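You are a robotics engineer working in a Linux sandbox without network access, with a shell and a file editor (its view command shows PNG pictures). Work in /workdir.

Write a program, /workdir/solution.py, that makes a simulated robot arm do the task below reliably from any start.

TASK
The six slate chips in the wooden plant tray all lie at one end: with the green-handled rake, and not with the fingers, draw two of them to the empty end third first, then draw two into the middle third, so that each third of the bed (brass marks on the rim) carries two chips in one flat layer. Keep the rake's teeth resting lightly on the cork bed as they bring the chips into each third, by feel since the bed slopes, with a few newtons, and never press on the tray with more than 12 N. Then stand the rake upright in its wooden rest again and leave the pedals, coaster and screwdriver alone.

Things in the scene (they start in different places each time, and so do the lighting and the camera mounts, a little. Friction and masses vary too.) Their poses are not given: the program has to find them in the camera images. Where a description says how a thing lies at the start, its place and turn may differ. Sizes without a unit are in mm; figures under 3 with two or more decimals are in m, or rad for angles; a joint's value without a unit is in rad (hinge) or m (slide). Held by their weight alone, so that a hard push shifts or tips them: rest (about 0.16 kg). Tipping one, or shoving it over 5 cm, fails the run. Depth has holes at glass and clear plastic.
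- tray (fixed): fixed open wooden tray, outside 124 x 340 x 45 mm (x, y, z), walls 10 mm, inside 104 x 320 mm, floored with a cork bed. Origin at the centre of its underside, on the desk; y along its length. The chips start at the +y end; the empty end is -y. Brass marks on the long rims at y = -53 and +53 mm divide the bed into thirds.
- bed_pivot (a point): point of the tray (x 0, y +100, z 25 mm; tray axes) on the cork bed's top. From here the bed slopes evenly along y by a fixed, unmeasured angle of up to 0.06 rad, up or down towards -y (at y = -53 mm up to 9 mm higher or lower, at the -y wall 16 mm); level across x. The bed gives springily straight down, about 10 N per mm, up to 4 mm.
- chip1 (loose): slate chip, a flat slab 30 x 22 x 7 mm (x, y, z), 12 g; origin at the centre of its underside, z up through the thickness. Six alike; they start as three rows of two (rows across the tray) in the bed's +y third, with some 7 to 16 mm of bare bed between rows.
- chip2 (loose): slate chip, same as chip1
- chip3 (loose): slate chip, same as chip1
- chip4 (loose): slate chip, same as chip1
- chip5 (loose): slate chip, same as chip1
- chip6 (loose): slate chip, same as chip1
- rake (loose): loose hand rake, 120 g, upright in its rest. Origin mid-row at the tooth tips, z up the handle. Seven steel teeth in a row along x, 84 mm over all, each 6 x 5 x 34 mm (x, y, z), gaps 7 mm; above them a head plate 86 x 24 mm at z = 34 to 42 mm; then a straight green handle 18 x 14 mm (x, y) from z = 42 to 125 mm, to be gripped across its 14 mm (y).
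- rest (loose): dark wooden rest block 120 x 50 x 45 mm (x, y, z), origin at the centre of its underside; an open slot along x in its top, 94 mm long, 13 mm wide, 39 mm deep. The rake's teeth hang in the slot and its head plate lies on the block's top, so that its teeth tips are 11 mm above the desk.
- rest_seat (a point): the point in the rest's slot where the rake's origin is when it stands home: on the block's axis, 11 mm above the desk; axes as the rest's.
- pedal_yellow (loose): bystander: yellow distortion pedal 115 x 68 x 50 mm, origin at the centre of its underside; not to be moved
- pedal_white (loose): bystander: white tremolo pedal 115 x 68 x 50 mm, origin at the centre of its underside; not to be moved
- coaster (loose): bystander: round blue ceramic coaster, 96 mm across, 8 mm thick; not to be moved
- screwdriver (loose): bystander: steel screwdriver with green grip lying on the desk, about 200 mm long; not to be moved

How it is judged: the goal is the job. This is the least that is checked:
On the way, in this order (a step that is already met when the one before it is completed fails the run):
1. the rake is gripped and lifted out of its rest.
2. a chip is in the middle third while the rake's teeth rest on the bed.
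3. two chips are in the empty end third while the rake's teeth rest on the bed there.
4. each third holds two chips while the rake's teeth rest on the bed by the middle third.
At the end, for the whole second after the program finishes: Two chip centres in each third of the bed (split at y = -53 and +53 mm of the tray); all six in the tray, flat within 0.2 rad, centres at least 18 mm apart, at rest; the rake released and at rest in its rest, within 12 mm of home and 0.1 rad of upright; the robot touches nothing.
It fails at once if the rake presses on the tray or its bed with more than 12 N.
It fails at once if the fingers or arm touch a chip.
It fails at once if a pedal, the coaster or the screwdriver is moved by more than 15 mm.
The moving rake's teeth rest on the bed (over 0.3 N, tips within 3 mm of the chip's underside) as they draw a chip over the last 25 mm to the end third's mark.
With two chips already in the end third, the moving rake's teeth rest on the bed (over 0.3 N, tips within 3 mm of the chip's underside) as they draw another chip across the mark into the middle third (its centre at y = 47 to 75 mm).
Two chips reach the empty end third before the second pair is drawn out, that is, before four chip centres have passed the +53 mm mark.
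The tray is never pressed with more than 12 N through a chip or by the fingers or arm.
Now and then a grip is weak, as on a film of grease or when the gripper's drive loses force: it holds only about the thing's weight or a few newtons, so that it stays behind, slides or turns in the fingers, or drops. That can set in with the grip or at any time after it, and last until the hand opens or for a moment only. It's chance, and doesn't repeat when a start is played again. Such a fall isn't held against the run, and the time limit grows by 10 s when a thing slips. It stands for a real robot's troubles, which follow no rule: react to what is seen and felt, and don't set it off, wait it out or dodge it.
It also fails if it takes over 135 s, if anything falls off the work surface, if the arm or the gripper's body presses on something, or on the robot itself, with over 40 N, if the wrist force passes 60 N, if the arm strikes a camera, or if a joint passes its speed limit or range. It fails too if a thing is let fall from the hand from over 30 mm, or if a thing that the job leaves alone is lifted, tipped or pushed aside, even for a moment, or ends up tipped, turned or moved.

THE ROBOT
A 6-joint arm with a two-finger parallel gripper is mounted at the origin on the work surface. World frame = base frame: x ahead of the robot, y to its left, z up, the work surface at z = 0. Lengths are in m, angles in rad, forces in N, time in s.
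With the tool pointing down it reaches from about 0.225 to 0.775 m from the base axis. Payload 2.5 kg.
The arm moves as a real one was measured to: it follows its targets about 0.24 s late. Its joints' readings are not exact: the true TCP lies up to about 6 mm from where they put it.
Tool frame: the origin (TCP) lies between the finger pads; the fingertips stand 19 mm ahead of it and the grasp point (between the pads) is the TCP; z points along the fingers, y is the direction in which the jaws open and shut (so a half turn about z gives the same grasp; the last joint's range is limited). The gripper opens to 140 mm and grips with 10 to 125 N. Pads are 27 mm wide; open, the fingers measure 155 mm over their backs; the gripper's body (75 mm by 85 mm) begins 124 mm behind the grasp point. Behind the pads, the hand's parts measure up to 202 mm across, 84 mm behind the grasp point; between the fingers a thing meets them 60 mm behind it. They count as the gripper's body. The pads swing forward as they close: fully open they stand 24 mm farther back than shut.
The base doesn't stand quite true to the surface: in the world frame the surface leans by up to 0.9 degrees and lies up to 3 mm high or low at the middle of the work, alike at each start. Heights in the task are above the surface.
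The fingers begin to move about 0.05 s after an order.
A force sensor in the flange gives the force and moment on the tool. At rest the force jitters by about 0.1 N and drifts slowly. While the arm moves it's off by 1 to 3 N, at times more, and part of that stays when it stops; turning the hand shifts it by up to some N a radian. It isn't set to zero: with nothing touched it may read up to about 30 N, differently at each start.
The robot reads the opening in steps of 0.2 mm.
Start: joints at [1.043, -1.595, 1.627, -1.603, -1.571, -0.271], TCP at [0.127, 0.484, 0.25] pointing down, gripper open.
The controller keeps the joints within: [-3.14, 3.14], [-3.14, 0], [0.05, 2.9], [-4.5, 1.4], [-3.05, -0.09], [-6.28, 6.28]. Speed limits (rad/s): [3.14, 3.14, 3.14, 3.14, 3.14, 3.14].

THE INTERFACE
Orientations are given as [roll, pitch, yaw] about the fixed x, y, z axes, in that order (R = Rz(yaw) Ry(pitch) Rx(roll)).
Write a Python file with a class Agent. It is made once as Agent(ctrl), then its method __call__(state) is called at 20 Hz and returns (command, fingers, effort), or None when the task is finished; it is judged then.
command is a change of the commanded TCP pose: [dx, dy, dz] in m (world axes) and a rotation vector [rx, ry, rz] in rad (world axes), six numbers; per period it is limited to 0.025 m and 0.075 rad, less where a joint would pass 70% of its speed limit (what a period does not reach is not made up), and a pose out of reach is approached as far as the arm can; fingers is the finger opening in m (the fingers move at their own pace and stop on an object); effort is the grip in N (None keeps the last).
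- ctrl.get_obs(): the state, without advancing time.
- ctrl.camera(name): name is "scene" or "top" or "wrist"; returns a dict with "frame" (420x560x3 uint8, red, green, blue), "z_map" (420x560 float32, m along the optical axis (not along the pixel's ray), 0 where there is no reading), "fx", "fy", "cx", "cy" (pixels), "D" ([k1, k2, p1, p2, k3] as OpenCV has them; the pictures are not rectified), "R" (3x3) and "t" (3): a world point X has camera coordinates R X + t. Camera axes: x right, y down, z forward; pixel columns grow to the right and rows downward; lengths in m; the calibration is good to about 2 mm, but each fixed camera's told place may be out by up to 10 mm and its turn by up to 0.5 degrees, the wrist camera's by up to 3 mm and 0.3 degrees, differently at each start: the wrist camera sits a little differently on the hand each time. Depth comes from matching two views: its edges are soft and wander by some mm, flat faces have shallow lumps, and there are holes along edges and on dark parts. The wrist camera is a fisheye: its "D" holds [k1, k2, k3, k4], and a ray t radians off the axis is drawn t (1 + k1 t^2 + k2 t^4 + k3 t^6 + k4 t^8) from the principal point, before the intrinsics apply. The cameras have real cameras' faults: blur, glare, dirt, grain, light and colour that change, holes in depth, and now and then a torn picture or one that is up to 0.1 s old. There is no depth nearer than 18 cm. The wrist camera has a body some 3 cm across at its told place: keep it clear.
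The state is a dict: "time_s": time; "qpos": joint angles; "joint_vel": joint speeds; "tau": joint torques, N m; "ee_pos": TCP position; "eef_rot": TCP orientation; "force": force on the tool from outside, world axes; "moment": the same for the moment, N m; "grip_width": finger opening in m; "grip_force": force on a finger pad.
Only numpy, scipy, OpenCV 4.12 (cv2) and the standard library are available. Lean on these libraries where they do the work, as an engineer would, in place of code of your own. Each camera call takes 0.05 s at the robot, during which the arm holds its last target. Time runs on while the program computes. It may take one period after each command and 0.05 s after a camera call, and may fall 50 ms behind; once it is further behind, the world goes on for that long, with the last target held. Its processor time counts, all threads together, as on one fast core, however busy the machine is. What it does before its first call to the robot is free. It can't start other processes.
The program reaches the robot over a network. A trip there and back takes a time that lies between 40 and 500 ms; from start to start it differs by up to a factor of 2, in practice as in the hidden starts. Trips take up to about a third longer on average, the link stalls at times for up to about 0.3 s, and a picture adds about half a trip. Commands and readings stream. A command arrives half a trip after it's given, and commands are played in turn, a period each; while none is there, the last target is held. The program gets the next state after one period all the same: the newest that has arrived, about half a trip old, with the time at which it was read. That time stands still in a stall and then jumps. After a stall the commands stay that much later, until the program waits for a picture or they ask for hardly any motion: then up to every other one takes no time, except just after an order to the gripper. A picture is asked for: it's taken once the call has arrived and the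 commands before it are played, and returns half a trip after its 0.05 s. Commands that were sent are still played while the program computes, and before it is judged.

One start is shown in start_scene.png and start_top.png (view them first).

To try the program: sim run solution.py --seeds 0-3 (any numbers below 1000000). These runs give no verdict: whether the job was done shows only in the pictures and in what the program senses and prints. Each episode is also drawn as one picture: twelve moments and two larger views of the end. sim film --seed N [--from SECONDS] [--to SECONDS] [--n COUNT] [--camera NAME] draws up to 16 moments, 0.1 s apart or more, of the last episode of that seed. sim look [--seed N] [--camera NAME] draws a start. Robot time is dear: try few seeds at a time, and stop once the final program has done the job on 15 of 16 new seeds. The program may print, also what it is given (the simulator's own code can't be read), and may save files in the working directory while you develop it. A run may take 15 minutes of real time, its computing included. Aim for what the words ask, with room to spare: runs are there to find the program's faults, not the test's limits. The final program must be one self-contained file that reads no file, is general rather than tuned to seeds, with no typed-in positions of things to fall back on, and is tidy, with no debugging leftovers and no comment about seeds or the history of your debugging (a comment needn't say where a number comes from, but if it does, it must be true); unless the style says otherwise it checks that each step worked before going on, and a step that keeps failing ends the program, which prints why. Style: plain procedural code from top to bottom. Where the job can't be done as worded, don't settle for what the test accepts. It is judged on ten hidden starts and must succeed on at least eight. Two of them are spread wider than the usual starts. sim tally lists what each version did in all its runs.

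View /workdir/start_scene.png

View /workdir/start_top.png

```bash
cd /workdir; ls -la; sim --help; nproc; python3 -c "import sys,numpy,scipy,cv2;print(sys.version,numpy.__version__,scipy.__version__,cv2.__version__)"; python3 -c "import matplotlib"
```

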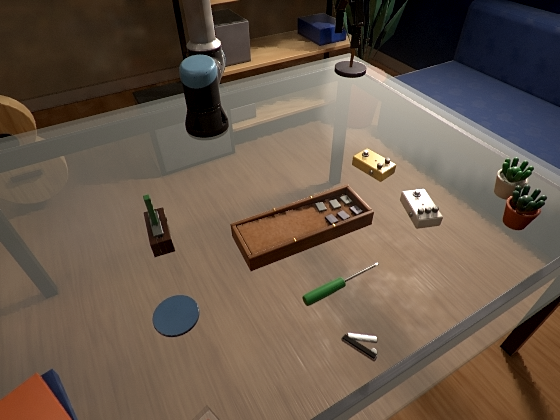

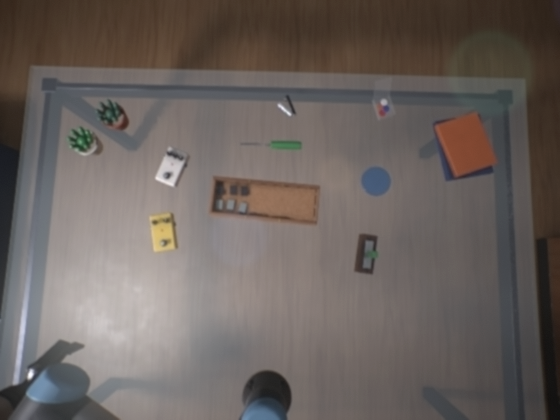

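```text
total 548
drwxr-xr-x  3 agent agent   4096 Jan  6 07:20 .
drwxr-xr-x 23 root  root    4096 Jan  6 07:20 ..
drwxr-xr-x  2 agent agent   4096 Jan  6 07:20 pics
-rw-r--r--  1 agent agent 321227 Jan  1  1970 start_scene.png
-rw-r--r--  1 agent agent 221633 Jan  1  1970 start_top.png
usage: sim [-h] {run,look,film,tally} ...

positional arguments:
  {run,look,film,tally}

options:
  -h, --help            show this help message and exit
4
3.13.15 (main, Aug  5 2026, 12:25:43) [GCC 15.3.0] 2.3.5 1.16.1 4.12.0
Traceback (most recent call last):
  File "<string>", line 1, in <module>
    import matplotlib
ModuleNotFoundError: No module named 'matplotlib'
```

```bash
cd /workdir; for c in run look film tally; do sim $c -h; done; ls pics; for s in 1 2 3 4 5 6; do sim look --seed $s --camera top; done; sim look --seed 1 --camera wrist
```

```text
usage: sim run [-h] [--seeds SEEDS] [--film] program

positional arguments:
  program

options:
  -h, --help     show this help message and exit
  --seeds SEEDS
  --film
usage: sim look [-h] [--seed SEED] [--camera CAMERA]

options:
  -h, --help       show this help message and exit
  --seed SEED
  --camera CAMERA
usage: sim film [-h] [--seed SEED] [--from START] [--to STOP] [--n N]
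                [--camera CAMERA]

options:
  -h, --help       show this help message and exit
  --seed SEED
  --from START
  --to STOP
  --n N
  --camera CAMERA
usage: sim tally [-h] [program]

positional arguments:
  program

options:
  -h, --help  show this help message and exit
picture: /workdir/pics/look_1.png
picture: /workdir/pics/look_2.png
picture: /workdir/pics/look_3.png
picture: /workdir/pics/look_4.png
picture: /workdir/pics/look_5.png
picture: /workdir/pics/look_6.png
picture: /workdir/pics/look_7.png
```

```bash
cd /workdir; python3 -c "
import cv2,numpy as np
im=[cv2.imread(f'pics/look_{i}.png') for i in range(1,8)]
print([i.shape for i in im])
cv2.imwrite('m.png',np.vstack([np.hstack(im[:3]),np.hstack(im[3:6])]))"
```

View /workdir/m.png

View /workdir/pics/look_7.png

```text
[(420, 560, 3), (420, 560, 3), (420, 560, 3), (420, 560, 3), (420, 560, 3), (420, 560, 3), (420, 560, 3)]
```

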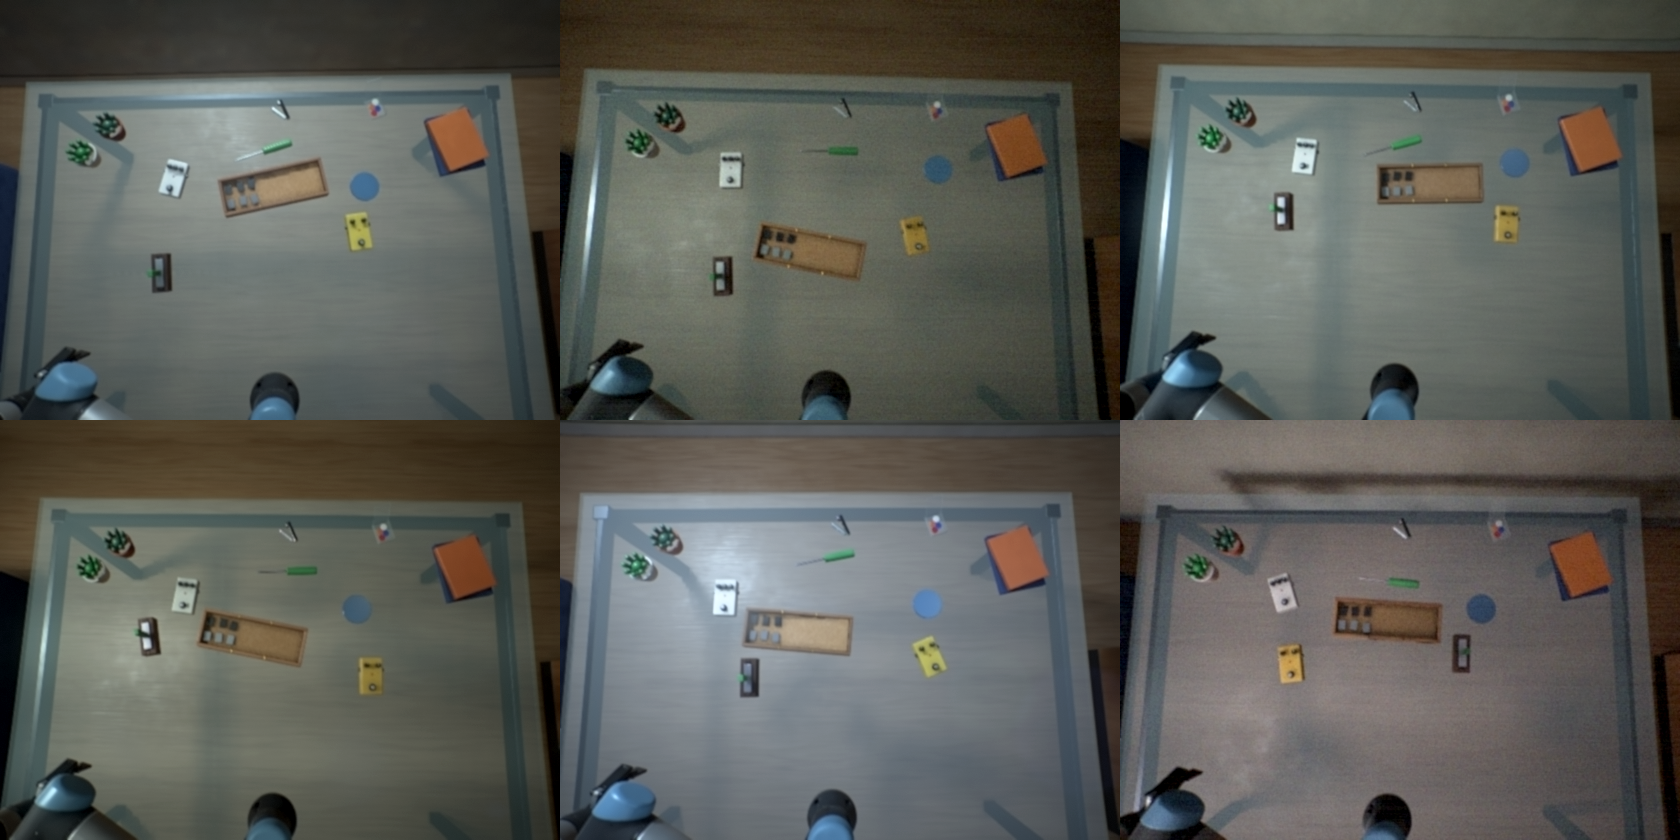

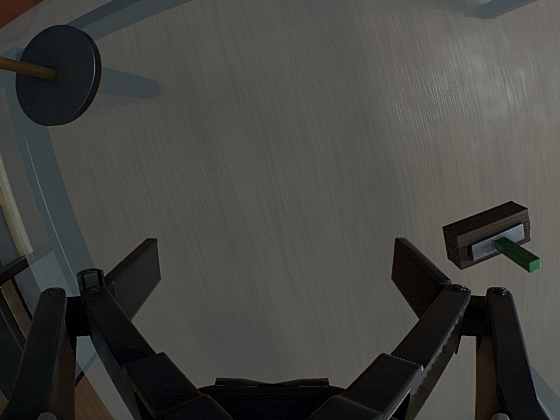

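```bash
cd /workdir; mkdir -p d; cat > p0.py <<'E'
import numpy as np, pickle, os, time
class Agent:
    def __init__(s, ctrl):
        s.c=ctrl; s.n=0
    def __call__(s, st):
        d={'st':st}
        for n in ('top','scene','wrist'):
            d[n]=s.c.camera(n); print(n, s.c.get_obs()['time_s'])
        print(st)
        for n in ('top','scene','wrist'):
            print(n,{k:v for k,v in d[n].items() if k not in('frame','z_map')})
        pickle.dump(d,open('/workdir/d/start_%d.pkl'%len(os.listdir('/workdir/d')),'wb'))
        return None
E
time sim run p0.py --seeds 0-1; ls d
```

```text
seed 0: ran (3.36 s)
  peaks (forces smoothed over 0.04 s; joint_speed as a share of its limit): {'wrist_N': 0.03, 'joint_speed': 0.0}
  printed:
    top 0.4833
    scene 1.1833
    wrist 1.8667
    {'time_s': 0.0, 'qpos': array([ 1.042704, -1.5945  ,  1.6272  , -1.6035  , -1.5708  , -0.271308]), 'joint_vel': array([ 0.00064183, -0.00035366, -0.00092382, -0.00087825, -0.00056653,
           -0.00023574]), 'tau': array([ 2.01729065e-01, -2.33749360e+01, -2.36495056e+01, -2.59895034e+00,
            3.15791976e-03,  1.53535645e-03]), 'ee_pos': array([0.12698731, 0.48361413, 0.25019886]), 'eef_rot': array([ 3.14158813e+00, -2.55445470e-06,  1.31401200e+00]), 'force': array([ 2.94527907,  4.81158119, -8.00522422]), 'moment': array([ 0.12497266, -0.16875371, -0.05488455]), 'grip_force': 0.0, 'grip_width': 0.140008}
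    top {'fx': 370.37, 'fy': 370.37, 'cx': 279.5, 'cy': 209.5, 'D': array([-0.05,  0.06,  0.  ,  0.  ,  0.  ]), 'R': array([[-0.01014136, -0.99988114, -0.01161325],
           [-0.99040703,  0.01164448, -0.13768925],
           [ 0.13780811,  0.01010549, -0.99040739]]), 't': array([-0.02725541,  0.58095405,  1.11116912])}
    scene {'fx': 377.475, 'fy': 377.06666666666666, 'cx': 287.94083333333333, 'cy': 210.02499999999998, 'D': array([-5.457e-02,  6.415e-02,  2.800e-04, -1.000e-05, -2.073e-02]), 'R': array([[ 0.51375125,  0.85773195,  0.01885596],
           [ 0.6223135 , -0.35743467, -0.69639527],
           [-0.5905807 ,  0.36950826, -0.71741068]]), 't': array([-0.27424677, -0.32489608,  1.31896007])}
    wrist {'fx': 366.8875, 'fy': 366.625, 'cx': 279.5, 'cy': 209.5, 'D': array([-0.012,  0.   ,  0.   ,  0.   ]), 'R': array([[ 9.67325974e-01, -2.53535702e-01, -3.27398456e-04],
           [-2.46948633e-01, -9.42484915e-01,  2.25252208e-01],
           [-5.74180447e-02, -2.17811461e-01, -9.74300434e-01]]), 't': array([-0.00066752,  0.45829874,  0.57319841])}
seed 1: ran (2.81 s)
  peaks (forces smoothed over 0.04 s; joint_speed as a share of its limit): {'wrist_N': 0.03, 'joint_speed': 0.0}
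  printed:
    top 0.3417
    scene 0.875
    wrist 1.375
    {'time_s': 0.0, 'qpos': array([ 1.042704, -1.5945  ,  1.6272  , -1.6035  , -1.5708  , -0.271296]), 'joint_vel': array([-0.00023078,  0.00026147, -0.0007377 , -0.00040559,  0.00186169,
            0.0008653 ]), 'tau': array([ 2.02562495e-01, -2.33799757e+01, -2.36476034e+01, -2.59837958e+00,
            7.40489371e-03,  3.57703209e-03]), 'ee_pos': array([0.12698731, 0.48361413, 0.25019886]), 'eef_rot': array([ 3.14158813e+00, -2.55450898e-06,  1.31400000e+00]), 'force': array([ 0.48189892, -5.19252096, -2.08059232]), 'moment': array([-0.05128874,  0.01942627, -0.05073269]), 'grip_force': 0.0, 'grip_width': 0.140008}
    top {'fx': 370.37, 'fy': 370.37, 'cx': 279.5, 'cy': 209.5, 'D': array([-0.05,  0.06,  0.  ,  0.  ,  0.  ]), 'R': array([[-0.01978153, -0.99961455, -0.01947923],
           [-0.98892017,  0.02242946, -0.14674403],
           [ 0.14712437,  0.01636058, -0.98898268]]), 't': array([-0.00214666,  0.57155364,  1.12667445])}
    scene {'fx': 377.475, 'fy': 377.06666666666666, 'cx': 287.94083333333333, 'cy': 210.02499999999998, 'D': array([-5.457e-02,  6.415e-02,  2.800e-04, -1.000e-05, -2.073e-02]), 'R': array([[ 0.54021559,  0.84119363,  0.02367259],
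           [ 0.59132015, -0.35943086, -0.72190715],
           [-0.59875504,  0.40398357, -0.6915849 ]]), 't': array([-0.29853603, -0.31289397,  1.30356276])}
    wrist {'fx': 366.8875, 'fy': 366.625, 'cx': 279.5, 'cy': 209.5, 'D': array([-0.012,  0.   ,  0.   ,  0.   ]), 'R': array([[ 9.67325926e-01, -2.53535886e-01, -3.27408198e-04],
           [-2.46948801e-01, -9.42484833e-01,  2.25252366e-01],
           [-5.74181355e-02, -2.17811601e-01, -9.74300397e-01]]), 't': array([-0.00066796,  0.45829871,  0.57319803])}
2 run
start_0.pkl
start_1.pkl

real	0m5.215s
user	0m0.033s
sys	0m0.000s
```

```bash
cd /workdir; cat > v.py <<'E'
import pickle,numpy as np,cv2
from scipy.spatial.transform import Rotation as Ro
np.set_printoptions(precision=4,suppress=True)
rows=[]
for k in (0,1):
    d=pickle.load(open(f'd/start_{k}.pkl','rb'))
    st=d['st'];Rt=Ro.from_euler('xyz',st['eef_rot']).as_matrix()
    for n in('top','scene','wrist'): print(n,-d[n]['R'].T@d[n]['t'])
    w=d['wrist'];C=-w['R'].T@w['t'];print(Rt.T@(C-st['ee_pos']));print(Rt.T@w['R'].T)
    r=[]
    for n in('top','scene','wrist'):
        c=d[n];K=np.array([[c['fx'],0,c['cx']],[0,c['fy'],c['cy']],[0,0,1]])
        uv=np.stack(np.meshgrid(np.arange(560.),np.arange(420.)),-1).reshape(-1,1,2)
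        xy=(cv2.fisheye.undistortPoints(uv,K,c['D']) if n=='wrist' else cv2.undistortPoints(uv,K,c['D'])).reshape(420,560,2)
        P=(np.dstack([xy,np.ones((420,560))])*c['z_map'][...,None]-c['t'])@c['R']
        im=cv2.applyColorMap(np.clip((P[...,2]+.02)/.15*255,0,255).astype('u1'),cv2.COLORMAP_JET);im[c['z_map']==0]=0
        r.append(im)
    rows.append(np.hstack(r))
cv2.imwrite('m.png',np.vstack(rows))
E
python3 v.py
```

View /workdir/m.png

```text
top [ 0.3994 -0.0334  1.1981]
scene [ 1.1268 -0.388   0.6827]
wrist [0.1467 0.5566 0.4552]
[ 0.0756  0.0006 -0.205 ]
[[ 0.0005 -0.9743 -0.2253]
 [ 1.      0.0005 -0.0002]
 [ 0.0003 -0.2253  0.9743]]
top [ 0.422  -0.0452  1.1802]
scene [ 1.122  -0.3683  0.7252]
wrist [0.1467 0.5566 0.4552]
[ 0.0756  0.0006 -0.205 ]
[[ 0.0005 -0.9743 -0.2253]
 [ 1.      0.0005 -0.0002]
 [ 0.0003 -0.2253  0.9743]]
```

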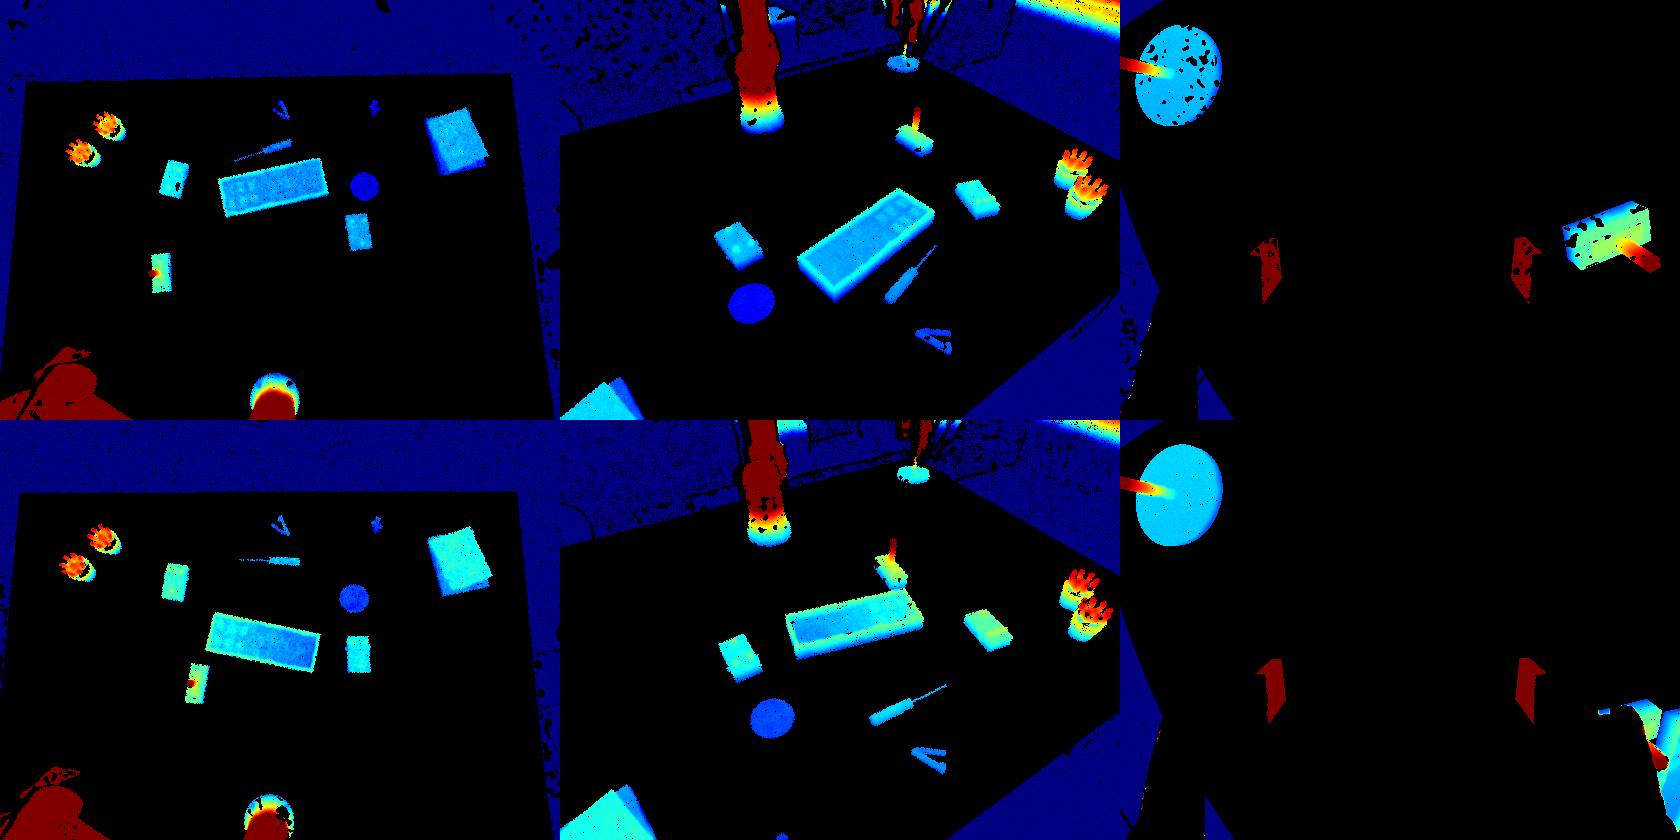

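```bash
cd /workdir; cat > base.py <<'E'
import numpy as np, cv2
from types import SimpleNamespace
from scipy.spatial.transform import Rotation
DT=0.05
RAYS={}
def intrinsics(cam):
    return np.array([[cam["fx"], 0, cam["cx"]], [0, cam["fy"], cam["cy"]], [0, 0, 1.0]])
def cloud(cam):
    key=len(cam["D"]),cam["fx"]
    if key not in RAYS:
        h,w=cam["z_map"].shape
        uv=np.stack(np.meshgrid(np.arange(w,dtype=float),np.arange(h,dtype=float)),-1).reshape(-1,1,2)
        und=cv2.fisheye.undistortPoints if len(cam["D"])==4 else cv2.undistortPoints
        RAYS[key]=np.dstack([und(uv,intrinsics(cam),np.asarray(cam["D"],float)).reshape(h,w,2),np.ones((h,w))])
    ok=cam["z_map"]>0
    return (RAYS[key][ok]*cam["z_map"][ok][:,None]-cam["t"])@cam["R"], cam["frame"][ok].astype(float)
def is_green(c):
    return (c[...,1]>1.2*c[...,0]+3)&(c[...,1]>1.1*c[...,2]+3)
def find_box(pts,centre,reach,size,yaws,cell=0.004):
    n=int(2*reach/cell)
    ij=((pts[:,:2]-centre)/cell+n/2).astype(int)
    ij=ij[((ij>=0)&(ij<n)).all(1)]
    g=np.zeros((n,n),np.float32); g[ij[:,0],ij[:,1]]=1
    g=cv2.morphologyEx(g,cv2.MORPH_CLOSE,np.ones((3,3)))
    k=int(np.hypot(*size)/2/cell)+5
    u,v=np.mgrid[-k:k+1,-k:k+1]*cell
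    best=(-9,)
    for a in yaws:
        out=np.maximum(abs(u*np.cos(a)+v*np.sin(a))-size[0]/2,abs(v*np.cos(a)-u*np.sin(a))-size[1]/2)
        ins=out<0; ring=(out>0.003)&(out<0.018)
        s=cv2.filter2D(g,-1,(ins/ins.sum()-0.5*ring/ring.sum()).astype(np.float32),borderType=cv2.BORDER_CONSTANT)
        i=np.unravel_index(s.argmax(),s.shape)
        if s[i]>best[0]: best=(s[i],centre+(np.array(i)+.5-n/2)*cell,a)
    return best
def survey(cam):
    p,c=cloud(cam)
    r=np.hypot(p[:,0],p[:,1])
    near=(r>0.15)&(r<0.9)
    low=p[near&(p[:,2]>-0.01)&(p[:,2]<0.075)]
    tray=find_box(low,np.array([0.45,0]),0.6,(0.124,0.34),np.radians(np.arange(-90,90,4)))
    g=p[near&is_green(c)&(p[:,2]>0.08)&(p[:,2]<0.16)]
    best=(-9,)
    blk=p[near&(p[:,2]>0.015)&(p[:,2]<0.16)]
    while len(g):
        m=np.linalg.norm(g[:,:2]-g[0,:2],axis=1)<0.04
        cen=g[m,:2].mean(0); g=g[~m]
        b=find_box(blk,cen,0.1,(0.12,0.05),np.radians(np.arange(-90,90,4)))
        if np.linalg.norm(b[1]-cen)<0.025 and b[0]>best[0]: best=b
    return tray,best
def down(yaw): return Rotation.from_euler("xyz",[np.pi,0,yaw])
def tick(r,pos=None,rot=None):
    pos=r.pos if pos is None else np.array(pos,float); rot=r.rot if rot is None else rot
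    cmd=np.r_[pos-r.pos,(rot*r.rot.inv()).as_rotvec()]
    r.pos,r.rot=pos,rot
    r.state=yield cmd,r.fingers,r.effort
    s=r.state; r.n+=1
    r.log.append(np.r_[r.n,s["time_s"],r.pos,s["ee_pos"],s["force"],s["moment"],s["grip_width"],s["grip_force"],s["eef_rot"],s['joint_vel']])
def move(r,pos,rot=None,speed=0.3):
    p0,r0=r.pos,r.rot; pos=np.array(pos,float)
    turn=((r0 if rot is None else rot)*r0.inv()).as_rotvec()
    d=np.linalg.norm(pos-p0)
    n=int(max(1.5*d/speed,1.5*np.linalg.norm(turn)/1.1,np.sqrt(6*d/1.0),0.1)/DT)+1
    for i in range(1,n+1):
        s=i/n; s=s*s*(3-2*s)
        yield from tick(r,p0+s*(pos-p0),Rotation.from_rotvec(s*turn)*r0)
def wait(r,t):
    for _ in range(int(round(t/DT))): yield from tick(r)
class Agent:
    def __init__(s,ctrl):
        s.ctrl=ctrl; s.g=None
    def __call__(s,st):
        try:
            if s.g is None:
                r=SimpleNamespace(ctrl=s.ctrl,state=st,pos=np.array(st["ee_pos"]),rot=Rotation.from_euler("xyz",st["eef_rot"]),fingers=0.14,effort=60,log=[],n=0,pics={})
                s.g=job(r); return next(s.g)
            return s.g.send(st)
        except StopIteration: return None
E
cat > j1.py <<'E'
import pickle,time
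def snap(r,name,cam="wrist"):
    c=r.ctrl.camera(cam); c["st"]=r.ctrl.get_obs(); c["cmd"]=r.pos.copy(); r.pics[name]=c; return c
def rz(a): return Rotation.from_euler("z",a).as_matrix()
def job(r):
    t0=time.process_time()
    tray,rest=survey(snap(r,"top","top")); print(tray,rest,time.process_time()-t0)
    T=np.r_[tray[1],0]; ty=tray[2]; S=np.r_[rest[1],0]; sy=rest[2]
    r.fingers=0.07
    yield from move(r,T+rz(ty)@[-0.03,0.03,0.17],down(ty)); yield from wait(r,.6); snap(r,"tray")
    yield from move(r,T+rz(ty)@[-0.06,0.10,0.09],down(ty)); yield from wait(r,.6); snap(r,"chips")
    yield from move(r,T+rz(ty)@[-0.06,0.10,0.2],down(ty))
    yield from move(r,S+[0,0,0.19],down(sy)); yield from wait(r,.6); c=snap(r,"rest")
    p,col=cloud(c); m=is_green(col)&(np.linalg.norm(p[:,:2]-S[:2],axis=1)<0.04)&(p[:,2]>0.1)
    zt=np.percentile(p[m,2],80); top=p[m&(p[:,2]>zt-0.004)]; H=top.mean(0); print("handle",H)
    yield from move(r,H+[0,0,-0.04],speed=.15); yield from wait(r,.6); snap(r,"pre")
    r.fingers=0; yield from wait(r,1.5); snap(r,"grip")
    yield from move(r,r.pos+[0,0,0.09],speed=.1); yield from wait(r,.6); snap(r,"held")
    yield from move(r,T+rz(ty)@[-0.0,0.0,0.18],down(ty))
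    yield from move(r,T+rz(ty)@[-0.0,0.0,0.15],down(ty)); yield from wait(r,.6); snap(r,"hover0")
    yield from move(r,T+rz(ty)@[-0.0,0.09,0.15],down(ty)); yield from wait(r,.6); snap(r,"hover1")
    yield from move(r,T+rz(ty)@[-0.06,0.09,0.15],down(ty)); yield from wait(r,.6); snap(r,"hover2")
    yield from move(r,T+rz(ty)@[-0.0,0.09,0.15],down(ty)); yield from wait(r,1.5)
    ey=rz(ty)[:,1]
    for v in (0.008,0.02,-0.02,0.04):
        for i in range(50): yield from tick(r,r.pos-ey*v*DT)
        yield from wait(r,1.5)
    yield from move(r,T+rz(ty)@[-0.0,0.03,0.128],down(ty)); yield from wait(r,2)
    f0=r.state["force"][2]
    while r.state["force"][2]-f0<3 and r.pos[2]>0.085:
        yield from tick(r,[r.pos[0],r.pos[1],max(r.pos[2]-0.0001,min(r.pos[2],r.state["ee_pos"][2]-0.0007))])
    yield from wait(r,2); snap(r,"touch")
    for i in range(20): yield from tick(r,r.pos-ey*0.002*DT)
    yield from wait(r,2)
    for i in range(40): yield from tick(r,r.pos+[0,0,0.00003])
    yield from wait(r,2)
    pickle.dump((r.pics,np.array(r.log)),open("/workdir/d/a_%d.pkl"%(1000*T[0]),"wb"))
E
cat base.py j1.py > p1.py; time sim run p1.py --seeds 0-2; ls d
```

```text
seed 0: ran (70.43 s, 0.17 s of it while the program computed)
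  peaks (forces smoothed over 0.04 s; joint_speed as a share of its limit): {'wrist_N': 5.04, 'joint_speed': 0.22}
  printed:
    (np.float32(0.967776), array([0.544, 0.018]), np.float64(-0.24434609527920614)) (np.float32(0.92225206), array([0.41720409, 0.22270063]), np.float64(-0.17453292519943295)) 0.193481874
    handle [0.41203363 0.2212766  0.14301095]
seed 1: ran (67.19 s, 0.22 s of it while the program computed)
  peaks (forces smoothed over 0.04 s; joint_speed as a share of its limit): {'wrist_N': 4.34, 'joint_speed': 0.2}
  printed:
    (np.float32(0.9776735), array([0.648, 0.006]), np.float64(0.17453292519943295)) (np.float32(0.89378864), array([0.38047392, 0.36237003]), np.float64(0.03490658503988659)) 0.23340039100000004
    handle [0.38897276 0.35127311 0.14138254]
seed 2: ran (70.43 s, 0.2 s of it while the program computed)
  peaks (forces smoothed over 0.04 s; joint_speed as a share of its limit): {'wrist_N': 4.9, 'joint_speed': 0.23}
  printed:
    (np.float32(0.9897533), array([0.452, 0.062]), np.float64(-0.17453292519943295)) (np.float32(0.9030519), array([0.37031366, 0.32940709]), np.float64(0.10471975511965978)) 0.20636367
    handle [0.36275927 0.32952902 0.13947612]
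seed 0 drawn, picture: /workdir/pics/film_5_0.png
seed 1 drawn, picture: /workdir/pics/film_5_1.png
seed 2 drawn, picture: /workdir/pics/film_5_2.png
3 run
a_452.pkl
a_544.pkl
a_648.pkl
start_0.pkl
start_1.pkl

real	0m59.715s
user	0m0.022s
sys	0m0.013s
```

```bash
cd /workdir; cat > v.py <<'E'
import pickle,numpy as np,cv2,sys
pics,log=pickle.load(open(sys.argv[1],'rb'))
im=[pics[k]['frame'][...,::-1] for k in ('tray','chips','rest','pre','grip','held','hover1','hover2','touch')]
cv2.imwrite('m.png',np.vstack([np.hstack(im[i:i+3]) for i in (0,3,6)]))
E
python3 v.py d/a_544.pkl
cat > plot.py <<'E'
import numpy as np,cv2
def plot(t,series,fn='pl.png',W=1600,H=190):
    ims=[]
    for name,ys in series:
        im=np.full((H,W,3),255,'u1'); ys=np.atleast_2d(np.array(ys)); lo,hi=np.nanmin(ys),np.nanmax(ys)+1e-9
        X=lambda x:(x-t[0])/(t[-1]-t[0])*(W-70)+60
        Y=lambda y:H-15-(y-lo)/(hi-lo)*(H-30)
        for y in np.linspace(lo,hi,5): cv2.line(im,(60,int(Y(y))),(W,int(Y(y))),(220,)*3); cv2.putText(im,'%.2f'%y,(0,int(Y(y))+4),0,.4,(0,0,0))
        st=max(1,int((t[-1]-t[0])/25))
        for x in np.arange(np.ceil(t[0]),t[-1],st): cv2.line(im,(int(X(x)),0),(int(X(x)),H),(220,)*3); cv2.putText(im,'%d'%x,(int(X(x)),H-2),0,.4,(0,0,0))
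        for y,c in zip(ys,[(0,0,255),(0,160,0),(255,0,0),(0,0,0),(200,0,200)]): cv2.polylines(im,[np.c_[X(t),Y(y)].astype('i4')],False,c,1,cv2.LINE_AA)
        cv2.putText(im,name,(70,14),0,.5,(0,0,0)); ims.append(im)
    cv2.imwrite(fn,np.vstack(ims))
E
python3 -c "
import pickle,numpy as np
from plot import plot
S=[]
L=pickle.load(open('d/a_544.pkl','rb'))[1]
plot(L[:,1],[('pos',L[:,5:8].T),('F',(L[:,8:11]-L[0,8:11]).T),('Fz',L[:,10]-L[0,10]),('M',(L[:,11:14]-L[0,11:14]).T),('w',L[:,14]*1e3),('gf',L[:,15]),('err',np.clip((L[:,5:8]-L[:,2:5]).T*1e3,-1,1))])"
```

View /workdir/m.png

View /workdir/pl.png

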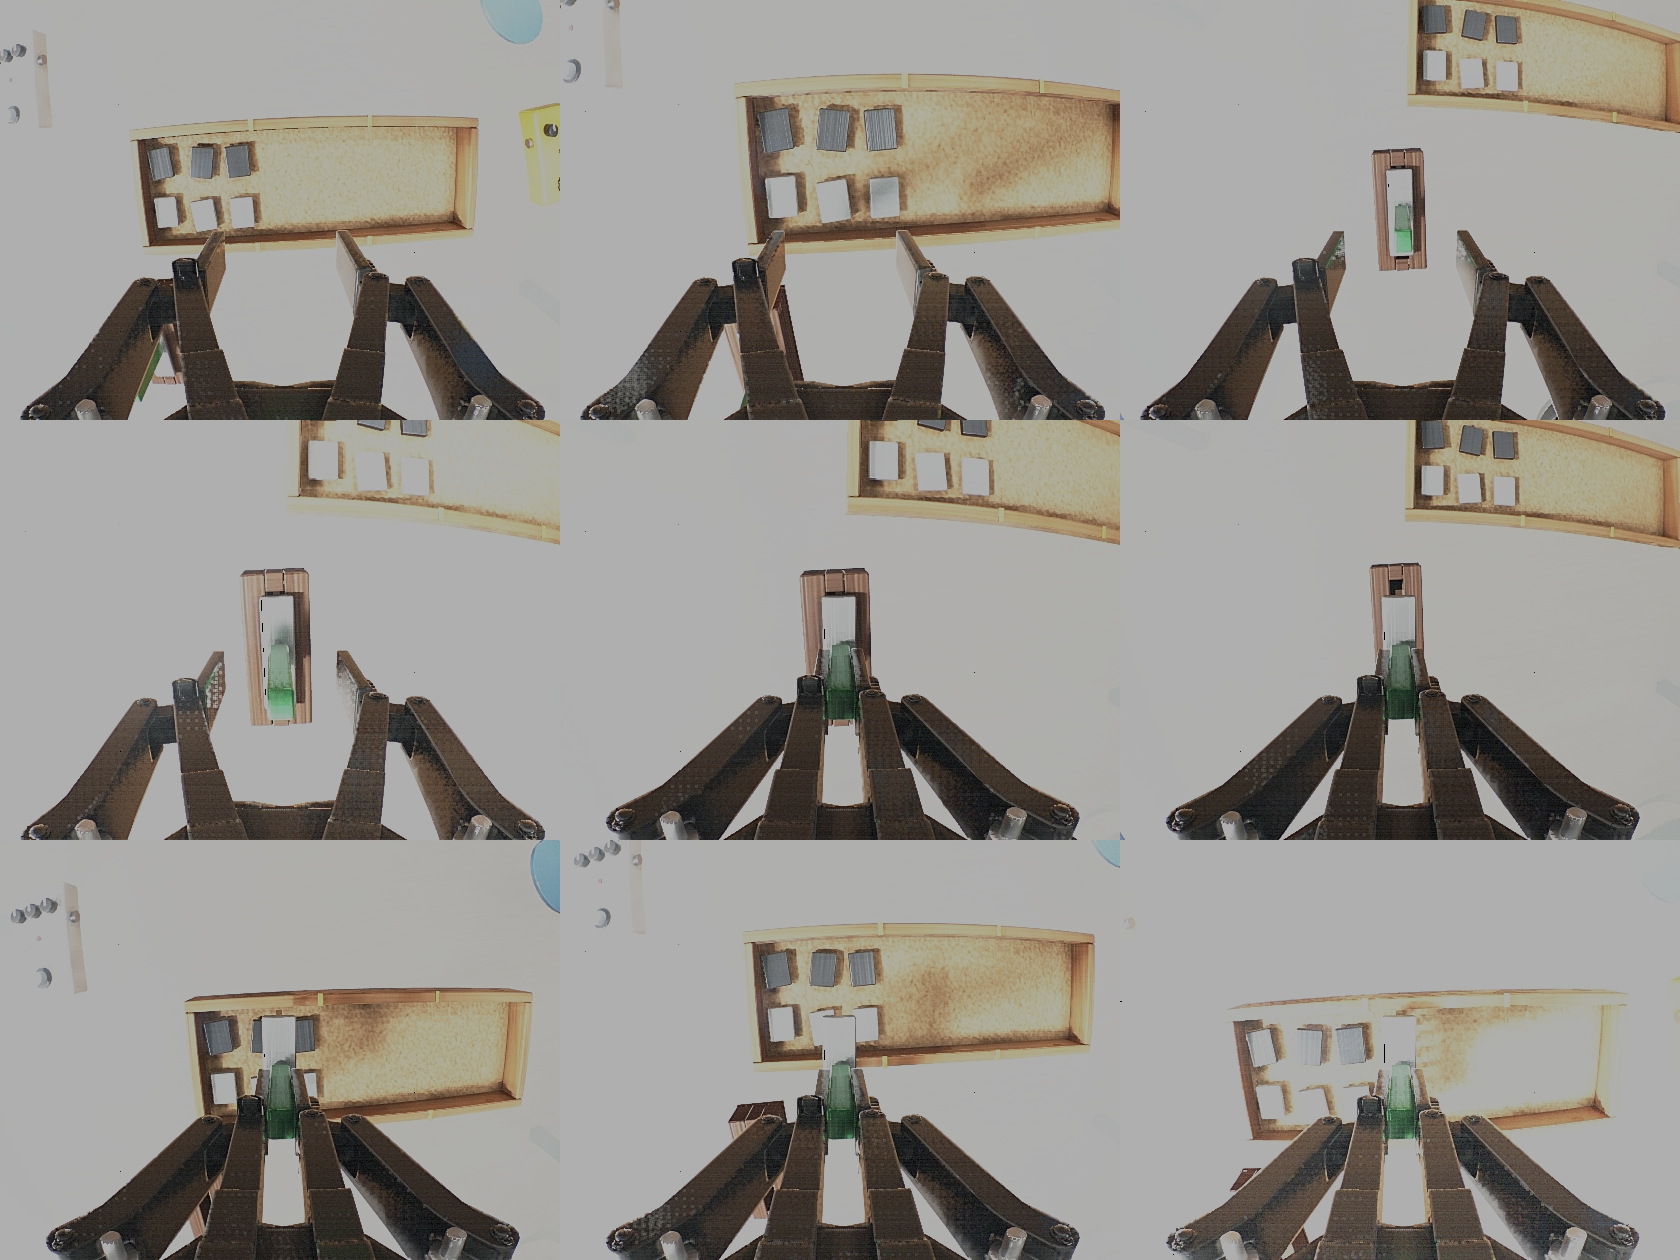

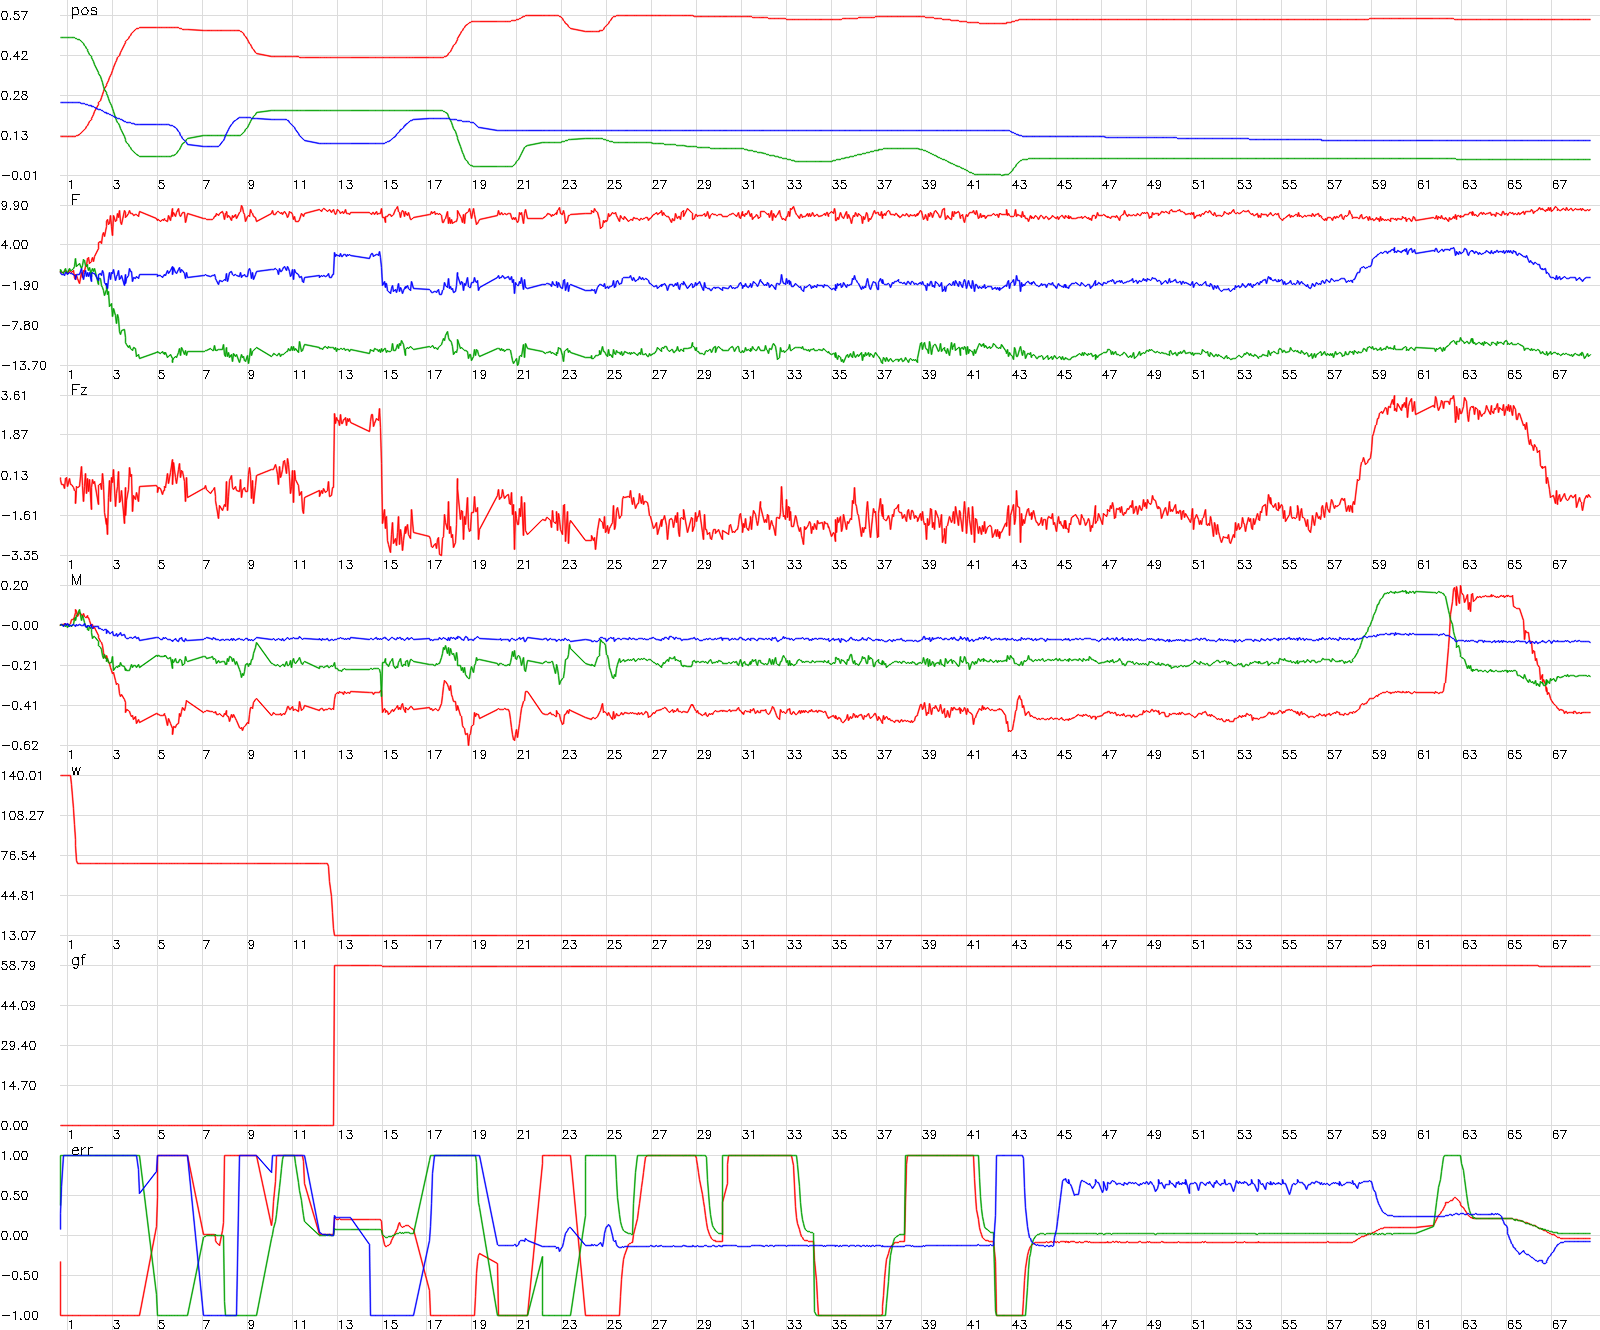

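```bash
cd /workdir; cat > v.py <<'E'
import pickle,numpy as np,cv2,sys
from base import *
rows=[]
for f in ('544','648','452'):
    pics,log=pickle.load(open(f'd/a_{f}.pkl','rb'))
    r=[]
    for k in ('chips','hover2'):
        c=pics[k]; p,_=cloud(c); Z=np.zeros((420,560)); Z[c['z_map']>0]=p[:,2]
        im=cv2.applyColorMap(np.clip((Z-.015)/.05*255,0,255).astype('u1'),cv2.COLORMAP_TURBO);im[c['z_map']==0]=0
        for a in (c['frame'][...,::-1],im): r.append(cv2.resize(a[70:270,160:360],None,fx=2.3,fy=2.3,interpolation=cv2.INTER_CUBIC))
    rows.append(np.hstack(r))
cv2.imwrite('m.png',np.vstack(rows))
from plot import plot
S=[];ims=[]
for f in ('544','648','452'):
    L=pickle.load(open(f'd/a_{f}.pkl','rb'))[1]; L=L[-330:]
    plot(L[:,1],[('zc zm',(L[:,[4,7]]-L[-1,4]).T*1e3),('F',(L[:,8:11]-L[:20,8:11].mean(0)).T)],'t.png'); ims.append(cv2.imread('t.png'))
cv2.imwrite('pl.png',np.vstack(ims))
E
python3 v.py
```

View /workdir/m.png

View /workdir/pl.png

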